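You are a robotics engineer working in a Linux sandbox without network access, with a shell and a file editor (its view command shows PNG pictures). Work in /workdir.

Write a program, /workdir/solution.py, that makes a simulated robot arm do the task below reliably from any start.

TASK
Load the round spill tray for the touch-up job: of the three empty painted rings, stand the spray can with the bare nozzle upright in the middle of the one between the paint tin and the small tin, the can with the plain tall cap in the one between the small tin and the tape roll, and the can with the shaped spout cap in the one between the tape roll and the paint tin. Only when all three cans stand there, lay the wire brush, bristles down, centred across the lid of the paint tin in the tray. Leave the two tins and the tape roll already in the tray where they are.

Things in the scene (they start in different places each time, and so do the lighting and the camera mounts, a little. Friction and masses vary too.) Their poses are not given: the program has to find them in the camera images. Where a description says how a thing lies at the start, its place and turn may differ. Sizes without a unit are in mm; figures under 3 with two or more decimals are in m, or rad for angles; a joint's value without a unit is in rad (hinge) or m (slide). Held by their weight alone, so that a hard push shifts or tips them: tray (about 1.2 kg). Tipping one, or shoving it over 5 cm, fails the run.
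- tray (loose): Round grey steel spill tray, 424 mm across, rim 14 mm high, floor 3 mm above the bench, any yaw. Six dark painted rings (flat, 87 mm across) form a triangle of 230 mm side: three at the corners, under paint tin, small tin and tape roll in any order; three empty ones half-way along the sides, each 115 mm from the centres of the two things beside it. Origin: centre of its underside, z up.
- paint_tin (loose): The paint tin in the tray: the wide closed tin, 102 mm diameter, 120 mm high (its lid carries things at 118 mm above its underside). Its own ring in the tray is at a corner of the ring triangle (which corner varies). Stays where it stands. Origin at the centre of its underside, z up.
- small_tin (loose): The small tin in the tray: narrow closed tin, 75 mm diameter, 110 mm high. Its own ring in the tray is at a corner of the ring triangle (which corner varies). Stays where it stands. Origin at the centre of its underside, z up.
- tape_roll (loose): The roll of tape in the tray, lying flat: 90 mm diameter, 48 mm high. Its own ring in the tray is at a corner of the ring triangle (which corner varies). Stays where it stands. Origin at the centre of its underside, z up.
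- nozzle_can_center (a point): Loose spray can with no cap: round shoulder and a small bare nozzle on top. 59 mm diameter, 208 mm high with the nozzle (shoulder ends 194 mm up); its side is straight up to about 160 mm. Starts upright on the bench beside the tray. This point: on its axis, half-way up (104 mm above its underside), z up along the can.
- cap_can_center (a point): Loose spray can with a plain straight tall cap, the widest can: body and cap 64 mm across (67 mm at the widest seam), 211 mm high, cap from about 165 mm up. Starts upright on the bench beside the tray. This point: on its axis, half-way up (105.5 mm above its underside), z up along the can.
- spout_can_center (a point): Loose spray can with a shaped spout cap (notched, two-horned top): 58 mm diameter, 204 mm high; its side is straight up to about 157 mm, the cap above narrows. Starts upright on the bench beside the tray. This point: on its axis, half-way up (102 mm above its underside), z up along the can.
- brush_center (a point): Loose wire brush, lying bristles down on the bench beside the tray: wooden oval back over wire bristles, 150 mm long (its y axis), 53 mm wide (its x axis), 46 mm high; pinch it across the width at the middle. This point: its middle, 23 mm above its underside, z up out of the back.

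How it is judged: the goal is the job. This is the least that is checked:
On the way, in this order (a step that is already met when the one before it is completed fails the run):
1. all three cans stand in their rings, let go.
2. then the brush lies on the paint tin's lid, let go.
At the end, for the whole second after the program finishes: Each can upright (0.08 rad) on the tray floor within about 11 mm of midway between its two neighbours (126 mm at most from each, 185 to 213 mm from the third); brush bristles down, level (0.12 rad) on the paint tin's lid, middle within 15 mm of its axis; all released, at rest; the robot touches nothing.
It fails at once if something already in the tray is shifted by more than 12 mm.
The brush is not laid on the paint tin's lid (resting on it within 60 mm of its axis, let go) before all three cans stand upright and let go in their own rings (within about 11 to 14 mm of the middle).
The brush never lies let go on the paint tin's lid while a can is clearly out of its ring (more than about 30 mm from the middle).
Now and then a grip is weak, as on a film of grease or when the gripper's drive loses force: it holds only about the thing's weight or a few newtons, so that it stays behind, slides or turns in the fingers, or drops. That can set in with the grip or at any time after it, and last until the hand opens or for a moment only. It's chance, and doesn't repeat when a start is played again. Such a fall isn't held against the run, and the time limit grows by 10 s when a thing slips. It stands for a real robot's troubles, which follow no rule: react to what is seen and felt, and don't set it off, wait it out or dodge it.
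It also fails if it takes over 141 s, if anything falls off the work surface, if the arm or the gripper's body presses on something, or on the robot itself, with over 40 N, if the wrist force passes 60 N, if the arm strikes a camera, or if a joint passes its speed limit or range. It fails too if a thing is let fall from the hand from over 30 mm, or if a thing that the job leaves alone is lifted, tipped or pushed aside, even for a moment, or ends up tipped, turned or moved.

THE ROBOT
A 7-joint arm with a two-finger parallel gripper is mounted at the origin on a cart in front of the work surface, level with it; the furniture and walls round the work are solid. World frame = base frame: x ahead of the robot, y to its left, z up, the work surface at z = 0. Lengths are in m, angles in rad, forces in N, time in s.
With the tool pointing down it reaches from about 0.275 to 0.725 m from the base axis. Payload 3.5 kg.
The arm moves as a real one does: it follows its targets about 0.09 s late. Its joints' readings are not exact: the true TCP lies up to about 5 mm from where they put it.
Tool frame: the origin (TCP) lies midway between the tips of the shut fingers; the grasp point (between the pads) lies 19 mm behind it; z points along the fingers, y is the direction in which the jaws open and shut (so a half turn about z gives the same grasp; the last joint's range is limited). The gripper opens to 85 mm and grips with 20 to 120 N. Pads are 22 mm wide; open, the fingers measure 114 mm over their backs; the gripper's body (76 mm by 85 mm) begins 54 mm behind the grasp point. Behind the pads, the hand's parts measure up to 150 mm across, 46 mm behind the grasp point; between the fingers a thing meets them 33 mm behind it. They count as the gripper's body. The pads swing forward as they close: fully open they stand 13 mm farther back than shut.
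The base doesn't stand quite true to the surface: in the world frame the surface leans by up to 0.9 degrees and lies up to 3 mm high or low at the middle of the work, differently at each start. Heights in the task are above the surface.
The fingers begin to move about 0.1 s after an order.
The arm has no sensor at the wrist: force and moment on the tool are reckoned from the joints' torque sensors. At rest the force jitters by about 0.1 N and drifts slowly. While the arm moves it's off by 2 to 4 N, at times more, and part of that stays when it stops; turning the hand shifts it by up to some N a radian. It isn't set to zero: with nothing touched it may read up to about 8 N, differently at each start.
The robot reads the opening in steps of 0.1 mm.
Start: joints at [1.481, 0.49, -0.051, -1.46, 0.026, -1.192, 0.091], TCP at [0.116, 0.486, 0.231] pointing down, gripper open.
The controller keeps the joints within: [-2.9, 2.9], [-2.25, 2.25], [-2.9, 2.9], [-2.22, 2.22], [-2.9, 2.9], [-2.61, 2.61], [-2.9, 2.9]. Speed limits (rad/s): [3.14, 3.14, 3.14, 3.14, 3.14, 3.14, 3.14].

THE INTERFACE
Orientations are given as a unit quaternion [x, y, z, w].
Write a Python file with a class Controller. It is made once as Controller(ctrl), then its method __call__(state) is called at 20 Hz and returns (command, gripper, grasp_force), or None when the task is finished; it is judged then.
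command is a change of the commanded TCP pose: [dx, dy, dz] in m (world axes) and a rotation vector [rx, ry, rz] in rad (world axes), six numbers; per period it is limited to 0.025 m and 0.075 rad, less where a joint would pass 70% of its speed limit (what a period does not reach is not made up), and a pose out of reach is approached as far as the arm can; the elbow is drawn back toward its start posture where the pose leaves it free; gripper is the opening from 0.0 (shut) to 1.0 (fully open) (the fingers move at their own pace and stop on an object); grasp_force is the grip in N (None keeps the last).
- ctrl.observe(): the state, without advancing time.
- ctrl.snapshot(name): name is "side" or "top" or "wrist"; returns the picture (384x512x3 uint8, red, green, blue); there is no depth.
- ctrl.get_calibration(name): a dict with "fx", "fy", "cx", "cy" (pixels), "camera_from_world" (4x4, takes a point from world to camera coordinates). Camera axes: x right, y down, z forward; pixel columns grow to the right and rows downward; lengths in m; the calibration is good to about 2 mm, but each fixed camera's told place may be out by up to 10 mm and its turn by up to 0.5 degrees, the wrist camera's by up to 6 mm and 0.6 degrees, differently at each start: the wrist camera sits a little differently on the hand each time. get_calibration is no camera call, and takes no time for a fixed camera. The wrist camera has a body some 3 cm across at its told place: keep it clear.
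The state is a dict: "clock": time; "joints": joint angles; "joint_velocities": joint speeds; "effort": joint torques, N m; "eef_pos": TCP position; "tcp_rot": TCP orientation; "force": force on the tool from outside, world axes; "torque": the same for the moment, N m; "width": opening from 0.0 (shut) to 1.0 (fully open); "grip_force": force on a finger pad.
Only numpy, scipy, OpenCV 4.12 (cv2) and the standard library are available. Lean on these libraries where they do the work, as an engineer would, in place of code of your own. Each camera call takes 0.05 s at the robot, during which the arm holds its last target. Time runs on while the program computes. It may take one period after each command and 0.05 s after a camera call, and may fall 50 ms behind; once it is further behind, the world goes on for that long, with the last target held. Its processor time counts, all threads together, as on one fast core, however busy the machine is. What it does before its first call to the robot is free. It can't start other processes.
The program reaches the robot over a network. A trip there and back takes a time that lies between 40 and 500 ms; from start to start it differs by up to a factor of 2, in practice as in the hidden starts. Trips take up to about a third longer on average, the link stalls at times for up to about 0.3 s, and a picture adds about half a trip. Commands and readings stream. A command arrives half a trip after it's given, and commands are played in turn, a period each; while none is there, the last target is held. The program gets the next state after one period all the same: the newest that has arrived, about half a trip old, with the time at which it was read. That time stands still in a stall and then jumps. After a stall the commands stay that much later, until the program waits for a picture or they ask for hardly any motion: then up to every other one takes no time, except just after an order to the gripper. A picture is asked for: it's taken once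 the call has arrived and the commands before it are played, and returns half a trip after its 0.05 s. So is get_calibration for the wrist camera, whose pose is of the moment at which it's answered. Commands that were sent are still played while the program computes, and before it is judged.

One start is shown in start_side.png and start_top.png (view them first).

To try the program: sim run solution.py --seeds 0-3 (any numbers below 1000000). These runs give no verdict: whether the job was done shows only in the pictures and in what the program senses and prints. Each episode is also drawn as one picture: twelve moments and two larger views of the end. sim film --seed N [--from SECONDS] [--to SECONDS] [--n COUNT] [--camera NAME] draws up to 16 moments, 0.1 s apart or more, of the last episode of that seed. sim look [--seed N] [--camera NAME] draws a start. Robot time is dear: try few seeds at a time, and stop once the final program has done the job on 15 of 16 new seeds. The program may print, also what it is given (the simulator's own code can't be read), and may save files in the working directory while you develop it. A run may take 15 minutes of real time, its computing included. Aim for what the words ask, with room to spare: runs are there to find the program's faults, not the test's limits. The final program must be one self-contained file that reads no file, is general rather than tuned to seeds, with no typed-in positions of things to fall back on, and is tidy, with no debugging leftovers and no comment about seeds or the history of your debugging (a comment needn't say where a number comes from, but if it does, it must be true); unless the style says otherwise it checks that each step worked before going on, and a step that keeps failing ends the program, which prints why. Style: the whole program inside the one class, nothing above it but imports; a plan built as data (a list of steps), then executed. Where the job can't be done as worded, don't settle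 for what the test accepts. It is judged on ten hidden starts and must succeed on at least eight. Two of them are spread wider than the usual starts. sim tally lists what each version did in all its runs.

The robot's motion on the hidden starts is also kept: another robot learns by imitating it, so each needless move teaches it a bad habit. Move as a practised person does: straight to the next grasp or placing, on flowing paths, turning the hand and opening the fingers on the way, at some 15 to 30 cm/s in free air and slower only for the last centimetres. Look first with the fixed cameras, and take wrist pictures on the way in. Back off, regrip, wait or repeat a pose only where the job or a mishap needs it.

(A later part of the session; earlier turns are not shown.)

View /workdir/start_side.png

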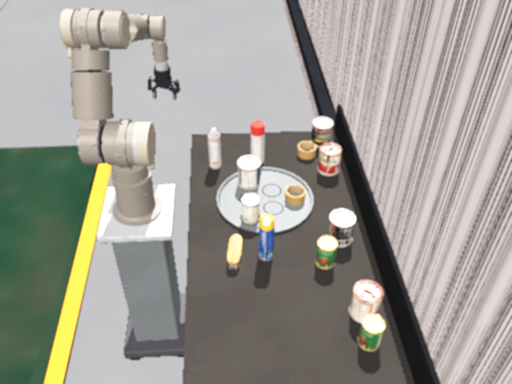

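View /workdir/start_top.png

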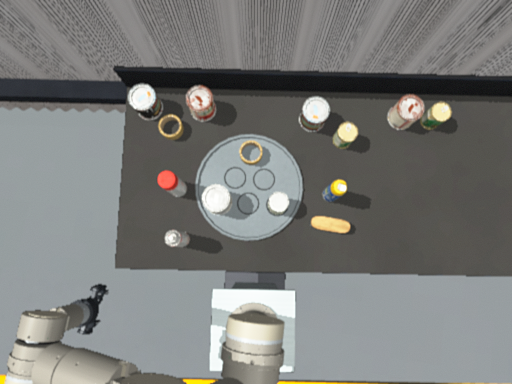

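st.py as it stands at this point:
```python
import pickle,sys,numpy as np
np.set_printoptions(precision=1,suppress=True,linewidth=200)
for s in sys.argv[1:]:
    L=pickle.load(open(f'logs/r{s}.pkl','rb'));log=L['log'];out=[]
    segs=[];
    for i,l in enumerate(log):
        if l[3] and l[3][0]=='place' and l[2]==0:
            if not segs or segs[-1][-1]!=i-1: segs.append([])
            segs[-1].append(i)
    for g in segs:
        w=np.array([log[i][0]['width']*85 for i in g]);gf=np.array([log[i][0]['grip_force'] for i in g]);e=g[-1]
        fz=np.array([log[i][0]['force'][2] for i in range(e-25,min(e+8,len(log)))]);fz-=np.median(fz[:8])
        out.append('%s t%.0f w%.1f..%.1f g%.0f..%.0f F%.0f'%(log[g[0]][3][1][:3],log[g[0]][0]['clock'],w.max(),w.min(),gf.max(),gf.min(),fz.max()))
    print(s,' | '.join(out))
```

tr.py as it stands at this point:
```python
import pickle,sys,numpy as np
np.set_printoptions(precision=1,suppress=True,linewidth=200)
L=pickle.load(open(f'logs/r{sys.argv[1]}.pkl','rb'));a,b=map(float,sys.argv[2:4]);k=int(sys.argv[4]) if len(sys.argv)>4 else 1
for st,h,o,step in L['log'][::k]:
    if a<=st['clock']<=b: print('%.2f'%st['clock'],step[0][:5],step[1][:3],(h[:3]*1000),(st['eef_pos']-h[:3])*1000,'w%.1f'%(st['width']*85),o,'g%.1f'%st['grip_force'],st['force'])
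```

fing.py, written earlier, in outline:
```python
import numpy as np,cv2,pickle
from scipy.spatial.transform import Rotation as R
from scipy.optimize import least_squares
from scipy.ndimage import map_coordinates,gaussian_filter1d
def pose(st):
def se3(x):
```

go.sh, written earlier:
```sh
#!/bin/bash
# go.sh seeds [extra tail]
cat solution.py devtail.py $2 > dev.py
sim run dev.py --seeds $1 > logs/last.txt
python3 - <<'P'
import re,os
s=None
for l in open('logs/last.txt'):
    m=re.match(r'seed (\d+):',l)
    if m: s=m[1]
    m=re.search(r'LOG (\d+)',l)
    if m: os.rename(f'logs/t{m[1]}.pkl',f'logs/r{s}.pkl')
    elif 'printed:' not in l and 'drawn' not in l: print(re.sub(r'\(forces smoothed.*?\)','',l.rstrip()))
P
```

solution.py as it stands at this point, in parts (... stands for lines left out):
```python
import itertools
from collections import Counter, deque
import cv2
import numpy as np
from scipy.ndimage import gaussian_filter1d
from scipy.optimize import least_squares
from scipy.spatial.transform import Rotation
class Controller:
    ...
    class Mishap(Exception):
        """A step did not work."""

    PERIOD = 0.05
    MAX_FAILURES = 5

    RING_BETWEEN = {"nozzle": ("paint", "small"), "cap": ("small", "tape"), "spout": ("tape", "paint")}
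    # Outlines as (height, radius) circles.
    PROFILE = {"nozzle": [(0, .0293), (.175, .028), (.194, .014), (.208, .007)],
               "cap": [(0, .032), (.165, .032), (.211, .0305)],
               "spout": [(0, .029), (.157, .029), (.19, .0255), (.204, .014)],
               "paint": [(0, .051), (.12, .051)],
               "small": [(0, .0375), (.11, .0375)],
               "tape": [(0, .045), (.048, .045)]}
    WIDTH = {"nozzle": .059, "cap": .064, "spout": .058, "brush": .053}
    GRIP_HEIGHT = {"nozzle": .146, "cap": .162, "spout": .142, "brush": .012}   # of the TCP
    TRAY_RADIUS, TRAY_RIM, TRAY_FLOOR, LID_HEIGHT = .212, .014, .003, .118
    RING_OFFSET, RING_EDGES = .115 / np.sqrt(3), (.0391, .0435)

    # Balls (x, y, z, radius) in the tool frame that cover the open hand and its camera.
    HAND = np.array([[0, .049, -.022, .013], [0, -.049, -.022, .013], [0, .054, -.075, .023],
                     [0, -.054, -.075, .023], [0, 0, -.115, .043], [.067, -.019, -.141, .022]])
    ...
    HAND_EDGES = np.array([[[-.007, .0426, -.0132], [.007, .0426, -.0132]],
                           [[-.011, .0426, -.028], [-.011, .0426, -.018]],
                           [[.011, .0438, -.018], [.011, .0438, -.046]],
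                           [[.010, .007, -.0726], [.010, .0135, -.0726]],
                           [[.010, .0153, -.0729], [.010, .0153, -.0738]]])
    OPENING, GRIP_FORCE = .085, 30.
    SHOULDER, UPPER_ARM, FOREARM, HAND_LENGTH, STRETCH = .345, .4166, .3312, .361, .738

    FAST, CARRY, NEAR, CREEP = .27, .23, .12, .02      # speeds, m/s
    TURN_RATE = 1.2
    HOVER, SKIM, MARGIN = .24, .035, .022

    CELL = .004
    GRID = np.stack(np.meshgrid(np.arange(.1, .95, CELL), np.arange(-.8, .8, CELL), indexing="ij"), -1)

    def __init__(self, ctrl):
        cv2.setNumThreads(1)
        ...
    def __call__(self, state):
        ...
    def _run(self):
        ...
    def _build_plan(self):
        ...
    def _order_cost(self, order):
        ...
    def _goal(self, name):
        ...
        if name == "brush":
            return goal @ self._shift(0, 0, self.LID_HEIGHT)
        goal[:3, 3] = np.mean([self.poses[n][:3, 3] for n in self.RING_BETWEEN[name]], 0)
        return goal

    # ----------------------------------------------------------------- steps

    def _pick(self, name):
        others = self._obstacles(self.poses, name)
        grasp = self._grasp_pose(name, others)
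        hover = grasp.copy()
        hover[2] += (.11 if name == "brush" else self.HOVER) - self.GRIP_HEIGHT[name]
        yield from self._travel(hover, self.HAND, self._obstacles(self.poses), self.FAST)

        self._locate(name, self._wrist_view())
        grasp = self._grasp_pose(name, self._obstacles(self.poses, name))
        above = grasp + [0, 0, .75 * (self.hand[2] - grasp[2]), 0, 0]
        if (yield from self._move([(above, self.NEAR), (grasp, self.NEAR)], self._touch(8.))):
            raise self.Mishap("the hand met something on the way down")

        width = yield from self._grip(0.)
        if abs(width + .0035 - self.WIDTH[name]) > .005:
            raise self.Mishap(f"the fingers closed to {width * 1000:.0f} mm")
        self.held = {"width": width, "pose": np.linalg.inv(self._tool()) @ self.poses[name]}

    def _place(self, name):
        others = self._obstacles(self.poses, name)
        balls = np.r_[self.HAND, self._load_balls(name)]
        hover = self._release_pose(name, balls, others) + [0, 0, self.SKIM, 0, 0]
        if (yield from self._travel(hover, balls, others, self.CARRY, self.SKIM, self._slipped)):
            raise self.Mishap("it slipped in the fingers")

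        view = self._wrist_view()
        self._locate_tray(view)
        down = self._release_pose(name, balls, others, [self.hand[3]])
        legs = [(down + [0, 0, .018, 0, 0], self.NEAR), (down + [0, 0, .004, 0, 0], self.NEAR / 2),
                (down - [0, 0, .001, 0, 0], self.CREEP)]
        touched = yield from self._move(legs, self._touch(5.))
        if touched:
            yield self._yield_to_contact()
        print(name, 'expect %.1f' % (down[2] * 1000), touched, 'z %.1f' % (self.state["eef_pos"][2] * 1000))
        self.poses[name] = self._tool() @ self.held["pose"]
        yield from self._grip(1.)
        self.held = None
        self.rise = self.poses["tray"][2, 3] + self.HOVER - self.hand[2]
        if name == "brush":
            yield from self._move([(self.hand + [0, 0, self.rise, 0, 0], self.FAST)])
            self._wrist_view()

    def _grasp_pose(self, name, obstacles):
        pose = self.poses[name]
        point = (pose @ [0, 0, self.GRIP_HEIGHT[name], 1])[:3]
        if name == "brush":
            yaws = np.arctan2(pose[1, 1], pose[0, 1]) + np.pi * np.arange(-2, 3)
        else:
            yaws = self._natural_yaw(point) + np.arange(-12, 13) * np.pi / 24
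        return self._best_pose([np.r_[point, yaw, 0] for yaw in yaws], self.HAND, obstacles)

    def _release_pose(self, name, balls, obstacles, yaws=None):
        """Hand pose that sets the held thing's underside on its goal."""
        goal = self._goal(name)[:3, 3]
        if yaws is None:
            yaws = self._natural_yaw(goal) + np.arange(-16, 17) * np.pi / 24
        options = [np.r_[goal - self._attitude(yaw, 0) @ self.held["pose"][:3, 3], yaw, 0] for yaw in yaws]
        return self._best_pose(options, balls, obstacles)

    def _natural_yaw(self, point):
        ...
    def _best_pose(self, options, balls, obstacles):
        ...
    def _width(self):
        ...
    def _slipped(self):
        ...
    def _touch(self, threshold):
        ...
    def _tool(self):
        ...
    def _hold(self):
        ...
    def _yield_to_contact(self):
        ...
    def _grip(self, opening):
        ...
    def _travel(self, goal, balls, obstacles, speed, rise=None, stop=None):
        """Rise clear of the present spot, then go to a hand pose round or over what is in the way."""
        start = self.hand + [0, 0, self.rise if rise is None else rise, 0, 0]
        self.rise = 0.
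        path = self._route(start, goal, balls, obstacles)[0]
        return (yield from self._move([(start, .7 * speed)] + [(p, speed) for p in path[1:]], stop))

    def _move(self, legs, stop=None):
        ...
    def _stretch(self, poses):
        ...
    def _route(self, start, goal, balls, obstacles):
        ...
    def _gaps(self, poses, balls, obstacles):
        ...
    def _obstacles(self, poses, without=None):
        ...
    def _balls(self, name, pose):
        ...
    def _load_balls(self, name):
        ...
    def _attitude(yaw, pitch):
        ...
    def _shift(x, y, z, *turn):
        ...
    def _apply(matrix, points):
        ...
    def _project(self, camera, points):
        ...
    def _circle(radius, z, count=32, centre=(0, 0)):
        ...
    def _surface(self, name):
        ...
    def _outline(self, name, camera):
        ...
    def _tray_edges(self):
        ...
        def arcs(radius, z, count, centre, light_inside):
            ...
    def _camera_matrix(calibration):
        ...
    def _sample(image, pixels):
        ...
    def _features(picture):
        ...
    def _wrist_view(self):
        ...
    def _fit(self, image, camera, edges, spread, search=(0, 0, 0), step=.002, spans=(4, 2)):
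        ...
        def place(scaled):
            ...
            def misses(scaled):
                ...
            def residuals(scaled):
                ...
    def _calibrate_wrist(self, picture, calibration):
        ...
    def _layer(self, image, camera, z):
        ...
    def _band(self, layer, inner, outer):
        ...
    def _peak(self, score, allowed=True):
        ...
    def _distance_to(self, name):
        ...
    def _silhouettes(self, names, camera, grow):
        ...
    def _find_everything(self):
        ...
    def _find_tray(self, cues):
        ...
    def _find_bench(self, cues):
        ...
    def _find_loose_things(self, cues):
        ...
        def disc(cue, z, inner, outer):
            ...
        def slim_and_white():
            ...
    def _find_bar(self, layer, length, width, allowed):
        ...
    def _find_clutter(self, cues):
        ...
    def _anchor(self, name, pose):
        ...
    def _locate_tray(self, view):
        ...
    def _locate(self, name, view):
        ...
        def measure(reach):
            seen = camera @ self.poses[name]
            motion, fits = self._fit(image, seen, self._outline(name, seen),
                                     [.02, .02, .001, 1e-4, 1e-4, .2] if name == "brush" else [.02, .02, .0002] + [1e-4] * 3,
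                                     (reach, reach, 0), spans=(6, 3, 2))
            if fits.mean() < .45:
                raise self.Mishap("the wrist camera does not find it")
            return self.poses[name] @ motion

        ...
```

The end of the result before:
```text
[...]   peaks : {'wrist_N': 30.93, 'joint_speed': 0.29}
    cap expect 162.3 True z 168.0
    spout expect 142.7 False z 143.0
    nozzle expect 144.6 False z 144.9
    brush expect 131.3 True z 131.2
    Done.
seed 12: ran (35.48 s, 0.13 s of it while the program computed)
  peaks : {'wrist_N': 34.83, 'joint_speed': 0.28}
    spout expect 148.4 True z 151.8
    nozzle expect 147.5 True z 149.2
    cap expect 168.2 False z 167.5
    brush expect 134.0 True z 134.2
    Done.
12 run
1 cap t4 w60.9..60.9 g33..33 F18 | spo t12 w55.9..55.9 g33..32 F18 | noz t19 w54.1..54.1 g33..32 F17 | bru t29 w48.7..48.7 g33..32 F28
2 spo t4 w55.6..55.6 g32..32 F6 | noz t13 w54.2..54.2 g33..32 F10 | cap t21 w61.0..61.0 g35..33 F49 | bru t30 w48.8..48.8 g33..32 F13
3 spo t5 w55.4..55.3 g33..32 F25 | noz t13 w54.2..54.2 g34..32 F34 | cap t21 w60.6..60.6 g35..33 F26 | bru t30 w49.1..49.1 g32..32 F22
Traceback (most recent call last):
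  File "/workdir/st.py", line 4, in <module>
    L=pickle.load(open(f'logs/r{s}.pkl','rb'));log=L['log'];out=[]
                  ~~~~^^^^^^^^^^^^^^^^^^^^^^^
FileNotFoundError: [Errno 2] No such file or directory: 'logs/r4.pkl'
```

```bash
cd /workdir; python3 st.py `seq 5 12`; ls logs; python3 tr.py 7 27.5 30 1 | awk 'NR%2'; python3 tr.py 10 20.2 21.6; python3 tr.py 10 22.8 25.2 | tail -32; sim film --seed 4 --from 33.2 --to 34.8 --n 12 --camera wrist; sim film --seed 7 --from 28 --to 31.3 --n 12
```

```text
5 spo t4 w55.5..55.5 g31..31 F4 | noz t11 w54.7..54.7 g33..32 F6 | cap t20 w60.3..60.3 g35..33 F36 | bru t28 w48.8..48.8 g32..32 F13
6 spo t4 w55.5..55.5 g33..32 F4 | noz t13 w54.6..54.6 g34..33 F31 | cap t21 w60.8..60.8 g34..33 F6 | bru t30 w48.9..48.9 g32..32 F5
7 spo t5 w55.1..55.1 g33..33 F20 | noz t13 w54.2..54.2 g33..32 F10 | cap t21 w61.2..61.2 g34..33 F21 | bru t29 w50.0..41.2 g32..0 F1
8 cap t5 w61.5..61.4 g34..33 F18 | noz t13 w54.5..54.5 g34..33 F15 | spo t21 w55.0..55.0 g33..32 F33 | bru t29 w48.9..48.9 g33..32 F31
9 cap t5 w61.2..61.2 g34..33 F45 | spo t13 w55.8..55.8 g33..32 F30 | noz t22 w54.7..54.7 g33..32 F18 | bru t30 w49.0..49.0 g33..32 F14
10 noz t5 w54.8..54.8 g33..32 F5 | spo t12 w55.8..55.8 g31..31 F4 | cap t20 w60.7..60.7 g36..34 F53 | bru t28 w48.8..48.8 g34..32 F18
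11 cap t4 w59.9..59.9 g35..33 F35 | spo t12 w55.7..55.7 g33..32 F9 | noz t21 w53.9..53.9 g33..32 F6 | bru t30 w48.9..48.9 g32..32 F10
12 spo t4 w55.5..55.4 g34..32 F26 | noz t13 w54.7..54.7 g34..32 F39 | cap t21 w61.4..61.4 g34..33 F2 | bru t29 w49.0..49.0 g33..32 F20
last.txt
r0.pkl
r1.pkl
r10.pkl
r11.pkl
r12.pkl
r2.pkl
r3.pkl
r5.pkl
r6.pkl
r7.pkl
r8.pkl
r9.pkl
27.54 pick bru [ 521.1 -308.3   60.9] [-0.7 -1.4 28.9] w85.0 1.0 g0.0 [-2.5 -5.3  1.7]
27.63 pick bru [ 521.1 -308.3   48.9] [-1.5 -0.6 28.3] w85.0 1.0 g0.0 [-2.8 -5.   2. ]
27.73 pick bru [ 521.1 -308.3   36.9] [-1.7 -0.5 27.8] w85.0 1.0 g0.0 [-1.6 -5.2  1.4]
27.83 pick bru [ 521.1 -308.3   25.3] [-1.5 -0.8 27.7] w85.0 1.0 g0.0 [-2.  -5.2  2.7]
27.86 pick bru [ 521.1 -308.3   16. ] [-1.5 -0.8 34. ] w85.0 1.0 g0.0 [-2.2 -5.   2.4]
28.03 pick bru [ 521.1 -308.3   11.1] [-2.4 -0.1 18.8] w85.0 1.0 g0.0 [-2.3 -4.8  1.1]
28.13 pick bru [ 521.1 -308.3    9.9] [-0.8 -1.3 15. ] w85.0 1.0 g0.0 [-3.5 -4.5  3.5]
28.23 pick bru [ 521.1 -308.3    9.8] [-1.3 -0.9  5.5] w85.0 0.0 g0.0 [-2.7 -4.2  1.3]
28.33 pick bru [ 521.1 -308.3    9.8] [-2.3 -0.1 -0.1] w85.0 0.0 g0.0 [-1.3 -4.3  1.4]
28.43 pick bru [ 521.1 -308.3    9.8] [-1.7 -0.8 -0.5] w85.0 0.0 g0.0 [-1.9 -4.8  1.9]
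28.54 pick bru [ 521.1 -308.3    9.8] [-2.1 -0.6 -1.3] w79.4 0.0 g0.0 [-2.2 -4.   1.9]
28.64 pick bru [ 521.1 -308.3    9.8] [-1.8 -0.6 -0.7] w65.9 0.0 g0.0 [-1.8 -3.8  1.4]
28.74 pick bru [ 521.1 -308.3    9.8] [-1.6 -0.8 -0.2] w51.4 0.0 g0.0 [-2.3 -3.7  0.6]
28.83 pick bru [ 521.1 -308.3    9.8] [-1.2 -1.   0.2] w49.0 0.0 g31.6 [-2.6 -3.1 -0.5]
28.94 place bru [ 521.1 -308.3   10.7] [-1.4 -0.9 -0.8] w49.0 0.0 g31.8 [-2.2 -3.9  2.8]
29.04 place bru [ 521.1 -308.3   15.7] [-1.5 -0.8 -5.9] w49.9 0.0 g6.2 [-1.8 -3.7  0.9]
29.14 place bru [ 521.  -307.7   26.8] [ -1.5  -1.3 -17.1] w50.0 0.0 g4.5 [-1.6 -3.7  0.3]
29.24 place bru [ 520.  -303.7   42.2] [ -0.4  -5.2 -31.4] w50.0 0.0 g3.1 [-2.3 -4.2 -1.2]
29.33 place bru [ 517.7 -294.    58.5] [  1.4 -14.6 -42.7] w49.6 0.0 g2.2 [-2.  -5.1 -1.2]
29.43 place bru [ 514.2 -279.9   75. ] [  4.6 -28.3 -47. ] w48.2 0.0 g4.3 [-1.  -4.5 -3.2]
29.54 place bru [ 512.3 -272.2   83.3] [  5.4 -33.  -36.9] w41.2 0.0 g0.0 [-2.4 -6.1 -0.3]
20.20 place cap [ 641.4 -306.5  161. ] [ 0.1 -0.1 -0.2] w60.7 0.0 g33.8 [2.6 6.  2.7]
20.25 place cap [ 641.4 -306.5  161.7] [ 0.2 -0.1 -0.9] w60.7 0.0 g34.1 [3.3 5.4 5.7]
20.31 place cap [ 641.4 -306.5  163.5] [ 0.1 -0.1 -2.7] w60.7 0.0 g33.9 [3.2 5.9 4.4]
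20.36 place cap [ 641.4 -306.5  166.7] [ 0.1 -0.1 -5.9] w60.7 0.0 g33.9 [3.1 5.7 3.5]
20.40 place cap [ 641.3 -306.5  171.5] [  0.2  -0.1 -10.7] w60.7 0.0 g33.8 [2.9 5.7 2.7]
20.45 place cap [ 640.9 -306.2  177.4] [  0.8  -0.3 -16.5] w60.7 0.0 g33.6 [2.8 6.  1.2]
20.50 place cap [ 639.8 -305.4  183.7] [  1.4  -0.6 -22.4] w60.7 0.0 g33.6 [4.4 6.3 0.6]
20.55 place cap [ 637.8 -304.   189.4] [  2.5  -1.4 -26.4] w60.7 0.0 g33.6 [ 3.   6.1 -0.6]
20.61 place cap [ 634.9 -301.8  194.1] [  5.2  -3.3 -26.4] w60.7 0.0 g33.6 [ 2.6  5.9 -2.1]
20.65 place cap [ 630.9 -299.   197.6] [  9.4  -6.4 -24.8] w60.7 0.0 g33.6 [ 2.1  6.1 -2.5]
20.71 place cap [ 626.1 -295.5  200.1] [ 14.1 -10.  -18.9] w60.7 0.0 g33.6 [ 3.6  5.9 -1.4]
20.75 place cap [ 620.6 -291.4  202.2] [ 18.9 -14.  -14.9] w60.7 0.0 g33.6 [ 2.4  4.6 -1.8]
20.81 place cap [ 614.6 -287.   204.1] [ 22.8 -16.5  -9.3] w60.7 0.0 g33.7 [ 5.2  4.4 -0.1]
20.85 place cap [ 608.1 -282.1  206.1] [ 26.3 -19.1  -7.6] w60.7 0.0 g33.6 [5.5 5.4 0. ]
20.91 place cap [ 601.1 -276.7  208.3] [ 27.7 -21.2  -6.4] w60.7 0.0 g33.6 [ 5.1  4.3 -0.8]
20.95 place cap [ 593.6 -270.8  210.7] [ 30.3 -24.3  -7.1] w60.7 0.0 g33.7 [ 5.1  4.4 -1.2]
21.01 place cap [ 585.7 -264.4  213.2] [ 31.  -25.8  -7.4] w60.7 0.0 g33.6 [ 4.4  4.9 -0.4]
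21.06 place cap [ 577.6 -257.5  215.9] [ 32.6 -27.7  -8.1] w60.7 0.0 g33.6 [4.  4.7 0.1]
21.10 place cap [ 569.4 -250.3  218.7] [ 35.  -30.5  -9. ] w60.7 0.0 g33.6 [4.3 4.4 0.2]
21.15 place cap [ 561.3 -242.9  221.5] [ 35.8 -32.4  -9.3] w60.7 0.0 g33.6 [ 5.5  5.6 -0.5]
21.20 place cap [ 553.4 -235.1  224.4] [ 36.  -34.   -9.4] w60.7 0.0 g33.6 [3.8 3.8 0.6]
21.26 place cap [ 545.6 -227.1  227.2] [ 34.4 -34.2  -8.9] w60.7 0.0 g33.6 [ 4.6  4.9 -0.2]
21.30 place cap [ 538.2 -218.8  229.8] [ 35.1 -36.5  -9. ] w60.7 0.0 g33.6 [ 4.2  5.8 -1.5]
21.35 place cap [ 531.  -210.2  232.1] [ 34.2 -37.7  -8.2] w60.7 0.0 g33.6 [ 4.   5.9 -1.1]
21.40 place cap [ 524.1 -201.4  233.8] [ 33.1 -38.8  -6.9] w60.7 0.0 g33.6 [ 3.6  4.8 -0.8]
21.46 place cap [ 517.5 -192.2  234.9] [ 30.7 -38.8  -4.5] w60.7 0.0 g33.6 [ 3.9  4.5 -0.3]
21.51 place cap [ 511.2 -182.7  235.5] [ 29.5 -40.1  -2.3] w60.7 0.0 g33.6 [ 3.1  5.1 -0.6]
21.55 place cap [ 505.3 -172.9  235.8] [ 29.5 -42.8  -0.4] w60.7 0.0 g33.6 [3.6 4.6 1.1]
23.62 place cap [452.1 -25.9 167.2] [ 0.9  0.4 -0. ] w60.7 1.0 g38.1 [-4.3  8.3 42.9]
23.68 place cap [452.1 -25.9 167.2] [1.9 0.3 0. ] w60.7 1.0 g38.8 [-3.8  9.9 49.3]
23.73 place cap [452.1 -25.9 167.2] [ 2.   0.2 -0. ] w60.7 1.0 g39.4 [-4.5 10.6 54.6]
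23.78 place cap [452.1 -25.9 167.2] [ 1.5  0.3 -0. ] w60.7 1.0 g38.4 [-3.3  9.9 46.2]
23.83 place cap [452.1 -25.9 167.2] [ 1.3  0.5 -0.3] w62.1 1.0 g1.8 [4.6 7.8 7.5]
23.88 place cap [452.1 -25.9 167.2] [-0.8  0.9 -2.3] w68.8 1.0 g0.0 [2.6 6.3 2. ]
23.93 pick bru [452.1 -25.9 167.4] [-0.4  0.9 -2.3] w74.4 1.0 g0.0 [4.  6.3 3.6]
23.98 pick bru [452.1 -25.9 168.2] [-0.7  0.9 -3.2] w82.0 1.0 g0.0 [2.9 6.7 4.1]
24.02 pick bru [452.1 -25.9 170.3] [-1.   0.8 -5.6] w84.9 1.0 g0.0 [2.5 6.3 3.7]
24.08 pick bru [452.1 -25.9 174.1] [-0.9  0.7 -9.2] w85.0 1.0 g0.0 [2.6 6.1 3.9]
24.13 pick bru [452.1 -25.9 179.7] [ -0.8   0.8 -14.6] w85.0 1.0 g0.0 [2.8 6.1 3.4]
24.18 pick bru [452.1 -25.9 187.1] [ -0.9   0.8 -21.6] w85.0 1.0 g0.0 [3.  6.1 2.5]
24.23 pick bru [452.1 -25.9 195.7] [ -1.2   0.8 -29.2] w85.0 1.0 g0.0 [3.3 6.2 2.3]
24.28 pick bru [452.1 -26.  204.9] [ -2.1   0.9 -35.7] w85.0 1.0 g0.0 [4.  5.6 0.9]
24.33 pick bru [452.2 -26.6 213.8] [ -2.3   1.6 -39.5] w85.0 1.0 g0.0 [2.8 5.5 0.9]
24.38 pick bru [452.4 -28.6 221.6] [ -2.2   3.6 -40. ] w85.0 1.0 g0.0 [2.5 6.3 1.2]
24.43 pick bru [452.9 -32.6 227.8] [ -2.4   7.8 -37.6] w85.0 1.0 g0.0 [2.6 6.9 1.5]
24.48 pick bru [453.7 -39.2 231.9] [ -2.8  14.5 -32.3] w85.0 1.0 g0.0 [2.4 6.3 1.1]
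24.53 pick bru [454.8 -48.3 233.9] [ -3.5  23.4 -24.8] w85.0 1.0 g0.0 [3.2 6.  2. ]
24.58 pick bru [456.2 -59.5 234.1] [ -4.2  33.9 -16.4] w85.0 1.0 g0.0 [2.4 7.3 1.5]
24.63 pick bru [457.8 -72.  233.1] [-4.7 43.3 -8.2] w85.0 1.0 g0.0 [2.1 9.6 3.5]
24.68 pick bru [459.4 -85.  231.2] [-5.3 51.6 -1.9] w85.0 1.0 g0.0 [2.6 8.4 4. ]
24.73 pick bru [461.  -98.  228.6] [-5.5 55.2  4.5] w85.0 1.0 g0.0 [ 2.  10.6  3. ]
24.77 pick bru [ 462.5 -110.8  225.1] [-5.9 58.8  9.2] w85.0 1.0 g0.0 [1.8 8.5 4.6]
24.83 pick bru [ 464.1 -123.3  220.8] [-6.2 56.4 12.5] w85.0 1.0 g0.0 [2.3 8.  3.8]
24.88 pick bru [ 465.6 -135.6  215.8] [-6.7 57.7 15.9] w85.0 1.0 g0.0 [3.3 7.3 3.6]
24.93 pick bru [ 467.1 -147.7  210.2] [-6.9 54.3 18.3] w85.0 1.0 g0.0 [4.3 7.5 4.2]
24.98 pick bru [ 468.6 -159.8  204.4] [-7.4 53.4 20.6] w85.0 1.0 g0.0 [2.4 8.1 3.6]
25.03 pick bru [ 470.1 -171.9  198.5] [-7.3 52.8 22.3] w85.0 1.0 g0.0 [3.6 6.7 5.1]
25.07 pick bru [ 471.5 -183.9  192.6] [-7.4 54.5 24.1] w85.0 1.0 g0.0 [2.5 8.4 2.2]
25.13 pick bru [ 473.  -196.   186.8] [-7.2 52.4 23.6] w85.0 1.0 g0.0 [2.7 8.9 2.9]
25.18 pick bru [ 474.5 -208.1  180.9] [-7.4 52.5 23.5] w85.0 1.0 g0.0 [2.8 7.  3.7]
picture: /workdir/pics/part_0_4.png
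picture: /workdir/pics/part_1_7.png
```

View /workdir/pics/part_0_4.png

View /workdir/pics/part_1_7.png

```bash
cd /workdir; python3 tr.py 10 19.5 20.2;  python3 tr.py 10 22.7 23.7; python3 tr.py 12 16 17|head -0; python3 tr.py 3 16.3 17.6
```

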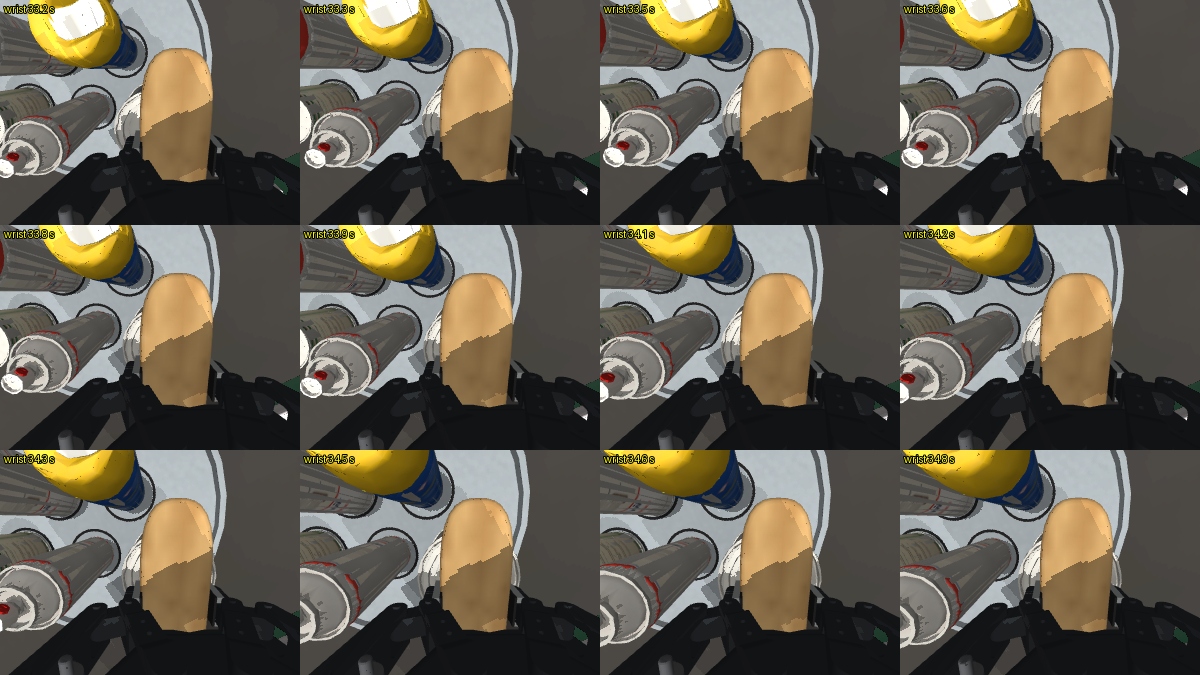

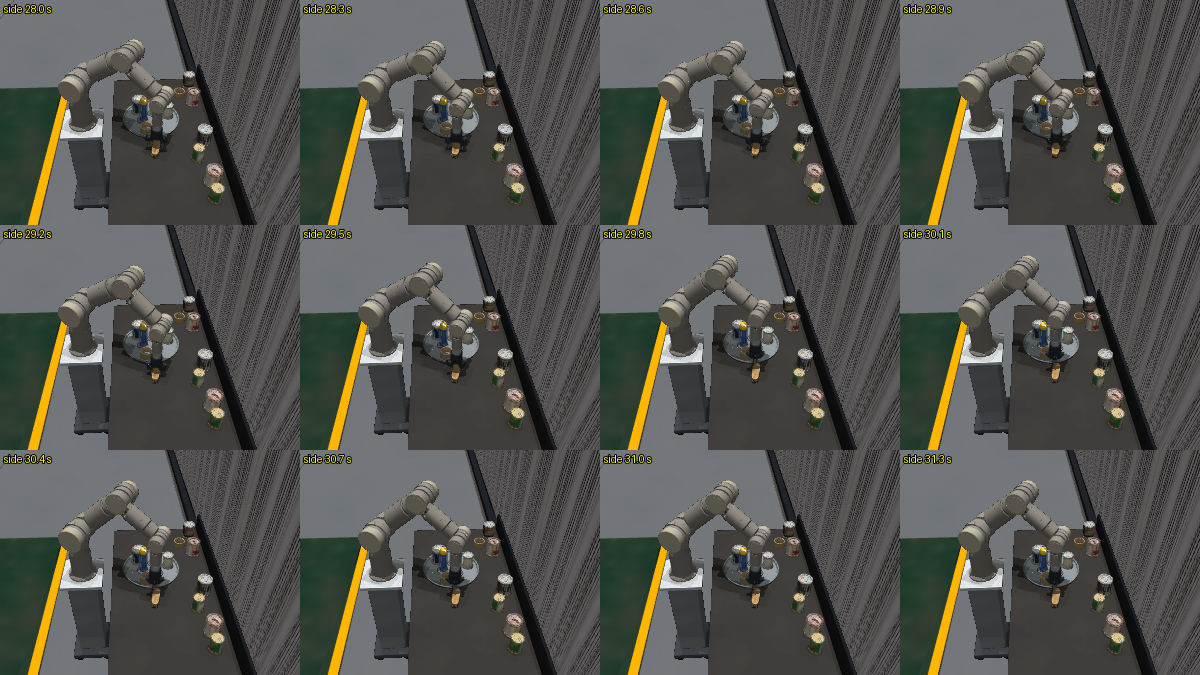

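```text
19.51 pick cap [ 641.4 -306.5  161.8] [ 0.5  0.4 12.5] w85.0 1.0 g0.0 [2.9 5.5 4.1]
19.55 pick cap [ 641.4 -306.5  161.1] [0.4 0.4 8.9] w85.0 1.0 g0.0 [3.2 4.8 4.3]
19.61 pick cap [ 641.4 -306.5  160.9] [0.1 0.6 4.4] w85.0 1.0 g0.0 [3.1 6.6 3.4]
19.66 pick cap [ 641.4 -306.5  160.9] [-0.2  0.5  1.9] w85.0 1.0 g0.0 [3.4 6.3 3.4]
19.71 pick cap [ 641.4 -306.5  160.9] [-0.2  0.2  0.6] w85.0 0.0 g0.0 [3.1 6.1 4.2]
19.75 pick cap [ 641.4 -306.5  160.9] [-0.2 -0.   0.1] w85.0 0.0 g0.0 [2.8 5.9 4. ]
19.81 pick cap [ 641.4 -306.5  160.9] [-0.3 -0.3 -0.4] w85.0 0.0 g0.0 [2.3 6.4 4.5]
19.85 pick cap [ 641.4 -306.5  160.9] [-0.4 -0.3 -0.6] w85.0 0.0 g0.0 [2.1 6.1 4.6]
19.90 pick cap [ 641.4 -306.5  160.9] [-0.4 -0.4 -0.9] w83.6 0.0 g0.0 [2.3 6.1 4. ]
19.96 pick cap [ 641.4 -306.5  160.9] [-0.3 -0.2 -1.1] w76.2 0.0 g0.0 [2.1 6.1 4.3]
20.00 pick cap [ 641.4 -306.5  160.9] [-0.1  0.  -1. ] w70.6 0.0 g0.0 [2.2 6.  4.2]
20.06 pick cap [ 641.4 -306.5  160.9] [-0.  -0.  -0.6] w62.4 0.0 g1.4 [1.8 5.4 6.4]
20.10 pick cap [ 641.4 -306.5  160.9] [ 0.2 -0.3  0.2] w60.7 0.0 g33.6 [3.4 6.9 1.2]
20.15 pick cap [ 641.4 -306.5  160.9] [ 0.1 -0.2 -0.1] w60.7 0.0 g34.5 [3.2 7.3 6.3]
20.20 place cap [ 641.4 -306.5  161. ] [ 0.1 -0.1 -0.2] w60.7 0.0 g33.8 [2.6 6.  2.7]
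22.83 place cap [454.7 -26.5 202.4] [-0.1 -0.1  0.2] w60.7 0.0 g33.6 [1.9 6.2 0.7]
22.88 place cap [454.5 -26.5 201.1] [ 0.2 -0.   1.3] w60.7 0.0 g33.6 [1.8 6.1 1.2]
22.93 place cap [454.2 -26.4 198.8] [0.5 0.1 3.5] w60.7 0.0 g33.6 [1.5 6.3 1.6]
22.98 place cap [453.8 -26.3 195.3] [0.7 0.3 6.5] w60.7 0.0 g33.6 [1.7 6.7 1.4]
23.02 place cap [453.3 -26.2 191.1] [ 1.   0.2 10.2] w60.7 0.0 g33.7 [1.6 6.6 1.3]
23.08 place cap [452.9 -26.1 186.6] [ 2.   0.1 13.7] w60.7 0.0 g33.6 [1.6 6.5 2. ]
23.13 place cap [452.5 -26.  182.2] [ 3.1  0.2 16.5] w60.7 0.0 g33.6 [2.3 6.6 2.5]
23.18 place cap [452.2 -25.9 178.3] [ 3.2  0.3 17.8] w60.7 0.0 g33.7 [3.1 6.3 2.7]
23.23 place cap [452.1 -25.9 175. ] [ 2.2  0.5 16. ] w60.7 0.0 g33.6 [2.4 6.4 1.2]
23.27 place cap [452.1 -25.9 172.2] [ 1.2  0.7 14.6] w60.7 0.0 g33.6 [2.7 5.8 0.9]
23.32 place cap [452.1 -25.9 169.9] [ 0.1  0.8 11.9] w60.7 0.0 g33.6 [1.8 5.6 1.3]
23.38 place cap [452.1 -25.9 168. ] [-0.6  0.9  9.3] w60.7 0.0 g33.6 [2.4 5.9 1.7]
23.43 place cap [452.1 -25.9 166.5] [-0.9  0.9  7.1] w60.7 0.0 g33.6 [2.6 5.9 1.5]
23.48 place cap [452.1 -25.9 165.4] [-0.8  0.9  5.4] w60.7 0.0 g33.6 [2.  5.5 1.5]
23.52 place cap [452.1 -25.9 164.5] [-0.6  0.9  3.9] w60.7 0.0 g33.6 [2.2 5.9 1.4]
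23.57 place cap [452.1 -25.9 167.2] [-0.1  0.6  0. ] w60.7 0.0 g36.2 [-1.3  6.3 27.3]
23.62 place cap [452.1 -25.9 167.2] [ 0.9  0.4 -0. ] w60.7 1.0 g38.1 [-4.3  8.3 42.9]
23.68 place cap [452.1 -25.9 167.2] [1.9 0.3 0. ] w60.7 1.0 g38.8 [-3.8  9.9 49.3]
16.34 place noz [522.9 -31.3 148. ] [-0.3 -0.  -1. ] w60.0 1.0 g0.0 [ 2.  -2.2  0.6]
16.38 place noz [522.9 -31.3 148. ] [-0.6  0.1 -1.3] w65.9 1.0 g0.0 [ 1.5 -2.1  0.2]
16.44 pick cap [522.9 -31.3 148.2] [-0.   0.  -0.6] w74.0 1.0 g0.0 [ 1.4 -2.   1.4]
16.49 pick cap [522.9 -31.3 149.1] [-0.1  0.  -1.4] w80.6 1.0 g0.0 [ 1.1 -2.   0.6]
16.54 pick cap [522.9 -31.3 151.1] [-0.1 -0.  -3.4] w84.8 1.0 g0.0 [ 0.8 -1.9  0.5]
16.59 pick cap [522.9 -31.3 154.9] [ 0.1 -0.  -7. ] w85.0 1.0 g0.0 [ 1.  -1.6  0.3]
16.64 pick cap [522.9 -31.3 160.6] [  0.    0.  -12.7] w85.0 1.0 g0.0 [ 0.7 -1.4  0.2]
16.69 pick cap [522.9 -31.3 168. ] [ -0.1   0.1 -19.8] w85.0 1.0 g0.0 [ 0.7 -1.8 -0.5]
16.74 pick cap [522.9 -31.3 176.6] [ -0.5   0.  -27.6] w85.0 1.0 g0.0 [ 1.  -2.1 -0.8]
16.78 pick cap [522.9 -31.3 185.8] [ -1.1   0.1 -35.8] w85.0 1.0 g0.0 [ 0.8 -2.  -1.9]
16.83 pick cap [522.9 -31.3 195.3] [ -1.7   0.1 -41.7] w85.0 1.0 g0.0 [ 1.3 -1.1 -3.5]
16.89 pick cap [522.9 -31.4 204.6] [ -1.5   0.2 -43.4] w85.0 1.0 g0.0 [ 1.  -0.9 -2.4]
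16.94 pick cap [522.9 -32.1 213.6] [ -1.    0.8 -43.7] w85.0 1.0 g0.0 [ 1.1 -0.3 -1.6]
16.99 pick cap [522.7 -34.2 221.5] [ -0.5   2.8 -42.2] w85.0 1.0 g0.0 [ 2.5 -1.  -1.5]
17.04 pick cap [522.4 -38.4 228. ] [  0.    6.9 -38.9] w85.0 1.0 g0.0 [ 2.  -1.  -1.4]
17.08 pick cap [521.9 -45.2 232.7] [  0.6  13.7 -35.4] w85.0 1.0 g0.0 [ 2.5 -1.5 -0.2]
17.13 pick cap [521.2 -54.5 235.6] [  1.5  23.1 -28.8] w85.0 1.0 g0.0 [ 2.5  0.  -0.8]
17.19 pick cap [520.3 -65.9 237. ] [  2.6  33.8 -19.9] w85.0 1.0 g0.0 [ 2.1  0.7 -0.4]
17.24 pick cap [519.3 -78.7 237.5] [  3.7  44.  -12.6] w85.0 1.0 g0.0 [ 1.7  0.4 -0.8]
17.29 pick cap [518.3 -92.  237.5] [ 4.9 52.8 -6.6] w85.0 1.0 g0.0 [2.1 0.4 0.6]
17.34 pick cap [ 517.3 -105.5  237.5] [ 5.8 59.4 -2.6] w85.0 1.0 g0.0 [1.  2.9 0.8]
17.39 pick cap [ 516.2 -119.   237.5] [ 5.9 62.6 -0.5] w85.0 1.0 g0.0 [1.4 2.2 0.5]
17.44 pick cap [ 515.2 -132.4  237.5] [ 5.6 63.   1. ] w85.0 1.0 g0.0 [2.5 0.5 0.3]
17.48 pick cap [ 514.2 -145.9  237.4] [ 5.6 64.9  1.8] w85.0 1.0 g0.0 [1.7 0.5 0.6]
17.54 pick cap [ 513.2 -159.3  237.4] [ 5.1 62.3  1.6] w85.0 1.0 g0.0 [ 1.8  0.3 -0.3]
17.59 pick cap [ 512.1 -172.8  237.4] [ 4.9 62.1  1.3] w85.0 1.0 g0.0 [2.3 0.  0.4]
Exception ignored on flushing sys.stdout:
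BrokenPipeError: [Errno 32] Broken pipe
```

```bash
cd /workdir; cat > zs.py <<'E'
import pickle,numpy as np,sys
from solution import Controller as C
from fing import pose
np.set_printoptions(precision=1,suppress=True,linewidth=200)
c=C(None);R={}
for s in sys.argv[1:]:
    L=pickle.load(open(f'logs/r{s}.pkl','rb'));log=L['log'];P=[p for p in L['pics'] if p['cam']=='wrist'][1:]
    for n in c.WIDTH:
        pk=[p for p in P if p['step']==('pick',n)];pl=[p for p in P if p['step']==('place',n)]
        if not pl: continue
        pk=pk[-1];pl=[p for p in pl if p['held']][-1];after=[p for p in L['pics'] if p['k']>pl['k']][0]
        k=pl['k'];f=np.array([l[0]['force'][2] for l in log[k:k+45]]);f-=np.median(f[:5]);i=np.flatnonzero(f>7)
        if not len(i) or log[k+i[0]][0]['eef_pos'][2]>.19: continue
        zc=log[k+i[0]][0]['eef_pos'];T=after['poses']['tray'];gz=lambda T,p:T[2,3]-(T[0,2]*(p[0]-T[0,3])+T[1,2]*(p[1]-T[1,3]))
        h=zc[2]-gz(T,zc)-(.121 if n=='brush' else .003)
        g=[l for l in log[pk['k']:] if l[3]==('place',n)][0][0]['eef_pos']
        true=g[2]-h
        A=pl['poses'][n];c.poses={n:A};cam=pk['cams']['wrist']@np.linalg.inv(pose(pk['st']))@A
        m,ok=c._fit(c._features(pk['im'])['vivid'],cam,c._outline(n,cam),[.02,.02,.02,1e-4,1e-4,.1 if n=='brush' else 1e-4],spans=(4,3,2))
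        r=np.array([A[2,3],gz(T,g),(A@m)[2,3]])-true;R.setdefault(n,[]).append(r*1000);print(s,n,'first' if pk is P[0] else '',round(true*1000,1),r*1000,ok.sum(), T[:2,2]*1000)
for n in R: print(n,np.mean(R[n],0),np.std(R[n],0))
E
python3 zs.py 1 2 3 5 6 7 8 9 10 11 12
```

```text
1 nozzle  -1.3 [ 0.4  1.8 -0.3] 71 [15.5  5.2]
1 cap first 0.1 [ 0.4 -1.7 -2.6] 69 [10.   3.4]
1 spout  -1.0 [1.5 0.6 4.5] 47 [14.2  3.7]
1 brush  -1.0 [ 1.2 -2.4  1.7] 72 [16.4  6.4]
2 nozzle  -3.5 [-0.2  0.6 -2.4] 70 [-7.4 -4.5]
2 cap  -4.7 [ 3.2  1.8 -1.1] 71 [-8.1 -5.4]
2 brush  3.7 [-0.4 -2.5  0.1] 72 [-7.8 -5.4]
3 nozzle  -4.4 [ 2.8  1.  -0.1] 70 [-10.  -0.]
3 cap  -4.8 [ 1.4  2.1 -0. ] 71 [-11.9   0. ]
3 spout first -1.4 [ 1.6 -0.5  4. ] 55 [-7.2  0.8]
3 brush  -3.8 [-0.2 -1.5 -0.1] 72 [-12.6   0.3]
5 cap  -6.4 [ 4.3  2.5 -2.5] 64 [ 2.9 -6.5]
5 brush  -5.6 [1.1 3.2 1.1] 72 [ 2.8 -6.7]
6 nozzle  0.6 [-0.4  0.3 -1.6] 58 [1.9 0.1]
7 nozzle  4.9 [-1.6 -1.1  1.5] 54 [-4.8 -6.5]
7 cap  -3.3 [ 1.9  1.5 -3.6] 70 [-5.2 -6.7]
7 spout first 4.8 [-1.  -1.8  7.3] 56 [-2.9 -7.7]
8 nozzle  0.3 [ 0.1  0.9 -3. ] 67 [5.7 5.5]
8 cap first -0.3 [ 0.5 -1.1 -2.9] 69 [3.5 3.5]
8 spout  -0.3 [1.4 1.  4.1] 64 [5.5 5.4]
8 brush  -1.6 [ 1.1 -1.2  1.5] 72 [5.  4.1]
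9 nozzle  -0.1 [-1.2  0.6 -1.6] 69 [4.3 8. ]
9 cap first -4.2 [ 4.6  0.1 -1.4] 69 [4.3 5.2]
9 spout  -2.3 [2.2 1.  6. ] 47 [4.7 8.3]
9 brush  -3.6 [-0.1 -1.3  0.2] 72 [5.5 8.5]
10 cap  -4.3 [3.2 0.9 0.1] 71 [ 8.9 -2.7]
10 brush  -1.2 [1.  0.5 1.3] 72 [ 8.6 -2. ]
11 cap first -5.8 [ 5.7 -1.6 -0.6] 62 [-3.3  8. ]
11 spout  -2.1 [0.2 0.9 8.2] 59 [-6.  10.7]
11 brush  -0.7 [-0.1  2.8 -0.5] 72 [-6.1 11.7]
12 nozzle  3.0 [1.8 0.8 0.1] 70 [-5.9 11.2]
12 spout first -2.3 [3.4 0.3 5.9] 58 [-4.9  8.9]
12 brush  2.5 [ 0.2  0.9 -0. ] 72 [-6.4 11.2]
nozzle [ 0.2  0.6 -0.9] [1.4 0.8 1.4]
cap [ 2.8  0.5 -1.6] [1.8 1.5 1.3]
spout [1.3 0.2 5.7] [1.3 1.  1.5]
brush [ 0.4 -0.2  0.6] [0.6 2.  0.8]
```

```bash
cd /workdir; cat > ed.py <<'E'
s=open('solution.py').read()
def rep(a,b,new):
    global s
    i=s.index(a);j=s.index(b,i);s=s[:i]+new+s[j:]
def r1(a,b):
    global s
    assert s.count(a)==1,(a,s.count(a))
    s=s.replace(a,b)
def save(): open('solution.py','w').write(s)
E
python3 - <<'E'
exec(open('ed.py').read())
r1('"nozzle": [(0, .0293), (.175, .028)','"nozzle": [(0, .0293), (.174, .028)')
r1('(.211, .0305)]','(.211, .0302)]')
r1('(.157, .029), (.19, .0255)','(.164, .029), (.196, .0255)')
r1('"cap": .162,','"cap": .17,')
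r1('.085, 30.','.085, 25.')
r1('.27, .23, .12, .02 ','.27, .22, .12, .01 ')
r1('HOVER, SKIM, MARGIN = .24, .035, .022','HOVER, LIFT, SKIM, MARGIN = .24, .045, .03, .022')
r1('[.02, .02, .001, 1e-4, 1e-4, .2] if name == "brush" else [.02, .02, .0002] + [1e-4] * 3','[.02, .02, .001, 1e-4, 1e-4, .2 if name == "brush" else 1e-4]')
r1("[(start, .7 * speed)]","[(start, self.NEAR if self.held else .75 * speed)]")
rep('    def _pick(','    def _grasp_pose','''    def _pick(self, name):
        others = self._obstacles(self.poses, name)
        grasp = self._grasp_pose(name, others)
        hover = grasp.copy()
        hover[2] += (.11 if name == "brush" else self.HOVER) - self.GRIP_HEIGHT[name]
        yield from self._travel(hover, self.HAND, self._obstacles(self.poses), self.FAST)

        if self.anchored:
            self.ctrl.snapshot("top"); self.ctrl.snapshot("side")
        self._locate(name, self._wrist_view())
        grasp = self._grasp_pose(name, self._obstacles(self.poses, name))
        above = grasp + [0, 0, .75 * (self.hand[2] - grasp[2]), 0, 0]
        if (yield from self._move([(above, self.NEAR), (grasp, self.NEAR)], self._touch(8.))):
            raise self.Mishap("the hand met something on the way down")

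        width = yield from self._grip(0.)
        if abs(width + .0035 - self.WIDTH[name]) > .005:
            raise self.Mishap(f"the fingers closed to {width * 1000:.0f} mm")
        self.held = {"width": width, "pose": np.linalg.inv(self._tool()) @ self.poses[name]}

    def _place(self, name):
        others = self._obstacles(self.poses, name)
        balls = np.r_[self.HAND, self._load_balls(name)]
        hover = self._release_pose(name, balls, others) + [0, 0, self.SKIM, 0, 0]
        if (yield from self._travel(hover, balls, others, self.CARRY, self.LIFT, self._slipped)):
            for _ in range(14):
                yield self._hold()
            self._wrist_view()
            raise self.Mishap("it slipped in the fingers")

        picked = self.poses[name][:3, 3]
        self._locate_tray(self._wrist_view())
        if name != "brush":
            self.held["pose"][2, 3] += (picked[2] - self._ground(picked)) / 2
        down = self._release_pose(name, balls, others, [self.hand[3]])
        legs = [(down + [0, 0, .015, 0, 0], self.NEAR), (down + [0, 0, .003, 0, 0], self.NEAR / 2),
                (down - [0, 0, .001, 0, 0], self.CREEP)]
        touched = yield from self._move(legs, self._touch(5.))
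        if touched:
            yield self._yield_to_contact()
        print(name, 'expect %.1f' % (down[2] * 1000), touched, 'z %.1f' % (self.state["eef_pos"][2] * 1000))
        self.poses[name] = self._tool() @ self.held["pose"]
        yield from self._grip(1.)
        self.held = None
        self.rise = self.poses["tray"][2, 3] + self.HOVER - self.hand[2]
        if name == "brush":
            yield from self._move([(self.hand + [0, 0, self.rise, 0, 0], self.FAST)])
            self._wrist_view()

    def _ground(self, point):
        """Height of the bench at a point: the tray's underside lies in its plane."""
        tray = self.poses["tray"]
        return tray[2, 3] - tray[:2, 2] @ (point[:2] - tray[:2, 3])

''')
r1('> .002\n','> .0015\n')
save()
E
./go.sh 13-24; python3 st.py `seq 13 24`; python3 zs.py `seq 13 24` | tail -4
```

```text
seed 13: ran (39.46 s, 0.14 s of it while the program computed)
  peaks : {'wrist_N': 10.17, 'joint_speed': 0.31}
    nozzle expect 151.9 False z 151.5
    cap expect 173.0 False z 172.5
    spout expect 146.3 False z 145.5
    brush expect 131.5 True z 133.5
    Done.
seed 14: ran (37.28 s, 0.14 s of it while the program computed)
  peaks : {'wrist_N': 17.01, 'joint_speed': 0.27}
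    cap expect 171.2 True z 171.1
    spout expect 144.6 True z 144.8
    nozzle expect 149.0 True z 149.8
    brush expect 132.0 True z 132.3
    Done.
seed 15: ran (35.48 s, 0.17 s of it while the program computed)
  peaks : {'wrist_N': 6.56, 'joint_speed': 0.27}
    cap expect 172.1 False z 170.6
    spout expect 141.2 False z 141.4
    nozzle expect 146.7 False z 146.5
    33.8 s, place brush: it slipped in the fingers
seed 16: ran (38.92 s, 0.12 s of it while the program computed)
  peaks : {'wrist_N': 11.85, 'joint_speed': 0.26}
    cap expect 174.5 False z 173.8
    spout expect 146.4 False z 146.5
    nozzle expect 149.4 True z 149.4
    brush expect 135.7 False z 135.5
    Done.
seed 17: ran (33.78 s, 0.15 s of it while the program computed)
  peaks : {'wrist_N': 9.99, 'joint_speed': 0.27}
    nozzle expect 149.9 False z 149.3
    cap expect 172.8 True z 174.0
    spout expect 145.6 False z 144.5
    32.0 s, place brush: it slipped in the fingers
seed 18: ran (7.74 s, 0.18 s of it while the program computed)
  peaks : {'wrist_N': 4.29, 'joint_speed': 0.17}
    6.0 s, place spout: it slipped in the fingers
seed 19: ran (39.48 s, 0.23 s of it while the program computed)
  peaks : {'wrist_N': 20.33, 'joint_speed': 0.28}
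    cap expect 174.5 False z 174.8
    spout expect 143.3 True z 145.1
    nozzle expect 147.8 True z 149.3
    brush expect 132.1 True z 132.3
    Done.
seed 20: ran (39.75 s, 0.2 s of it while the program computed)
  peaks : {'wrist_N': 38.99, 'joint_speed': 0.32}
    cap expect 176.1 True z 177.9
    nozzle expect 148.1 True z 149.0
    spout expect 146.0 True z 145.8
    brush expect 131.8 True z 131.4
    Done.
seed 21: ran (39.61 s, 0.23 s of it while the program computed)
  peaks : {'wrist_N': 20.2, 'joint_speed': 0.3}
    spout expect 146.0 True z 146.3
    nozzle expect 147.3 False z 147.3
    cap expect 171.5 True z 172.9
    brush expect 131.9 False z 130.8
    Done.
seed 22: ran (37.29 s, 0.25 s of it while the program computed)
  peaks : {'wrist_N': 28.32, 'joint_speed': 0.3}
    nozzle expect 147.6 True z 153.3
    spout expect 141.7 False z 141.4
    cap expect 168.9 True z 169.4
    brush expect 131.0 False z 130.0
    Done.
seed 23: ran (39.54 s, 0.19 s of it while the program computed)
  peaks : {'wrist_N': 16.46, 'joint_speed': 0.28}
    spout expect 148.0 True z 148.5
    nozzle expect 150.5 True z 151.4
    cap expect 175.4 True z 177.0
    brush expect 133.0 True z 133.0
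    Done.
seed 24: ran (39.68 s, 0.18 s of it while the program computed)
  peaks : {'wrist_N': 10.93, 'joint_speed': 0.3}
    spout expect 148.7 False z 147.5
    nozzle expect 150.7 True z 152.5
    cap expect 174.6 False z 174.9
    brush expect 136.0 True z 136.7
    Done.
12 run
13 noz t5 w54.4..54.4 g27..27 F15 | cap t14 w60.9..60.9 g28..28 F12 | spo t24 w54.7..54.7 g28..27 F6 | bru t33 w49.0..48.9 g28..27 F11
14 cap t4 w60.8..60.8 g28..27 F18 | spo t13 w56.1..56.1 g28..27 F20 | noz t22 w54.9..54.9 g28..27 F14 | bru t30 w49.2..49.2 g27..26 F20
15 cap t4 w60.3..60.3 g28..27 F9 | spo t13 w56.1..56.1 g27..27 F5 | noz t22 w55.1..55.1 g28..27 F11 | bru t32 w49.4..0.0 g27..0 F2
16 cap t4 w60.0..60.0 g28..27 F7 | spo t13 w55.6..55.6 g28..27 F6 | noz t22 w55.1..55.1 g28..27 F15 | bru t32 w49.1..49.1 g27..26 F4
17 noz t4 w54.0..54.0 g27..27 F5 | cap t13 w60.5..60.5 g29..28 F13 | spo t21 w55.9..55.9 g27..27 F6 | bru t31 w49.7..0.0 g27..0 F2
18 spo t5 w55.3..48.9 g28..4 F3
19 cap t4 w60.1..60.1 g28..28 F4 | spo t14 w54.6..54.6 g29..28 F24 | noz t22 w54.9..54.9 g28..27 F21 | bru t31 w49.0..49.0 g27..26 F21
20 cap t5 w60.0..60.0 g28..28 F27 | noz t14 w54.6..54.6 g28..27 F41 | spo t23 w55.9..55.9 g28..27 F11 | bru t32 w49.1..49.1 g27..26 F14
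21 spo t5 w56.1..56.1 g28..27 F21 | noz t14 w55.1..55.1 g28..27 F9 | cap t24 w60.9..60.9 g28..28 F18 | bru t33 w49.2..49.2 g27..27 F3
22 noz t5 w55.1..53.8 g33..27 F34 | spo t13 w55.6..55.6 g27..27 F4 | cap t21 w59.8..59.8 g28..28 F8 | bru t31 w49.4..49.4 g27..26 F3
23 spo t5 w54.8..54.8 g28..27 F20 | noz t14 w54.9..53.8 g31..27 F10 | cap t24 w59.7..59.7 g28..28 F21 | bru t33 w49.2..49.1 g27..26 F6
24 spo t5 w55.4..55.4 g27..27 F9 | noz t14 w55.1..55.1 g28..27 F13 | cap t22 w60.8..60.8 g28..28 F14 | bru t32 w49.0..49.0 g27..27 F12
nozzle [1.4 0.9 1.4] [1.9 2.3 2.3]
cap [ 0.1  0.6 -0.2] [1.5 1.5 1.6]
brush [0.6 0.4 0.4] [0.8 1.3 0.8]
spout [0.4 0.  0. ] [0.9 1.1 1.5]
```

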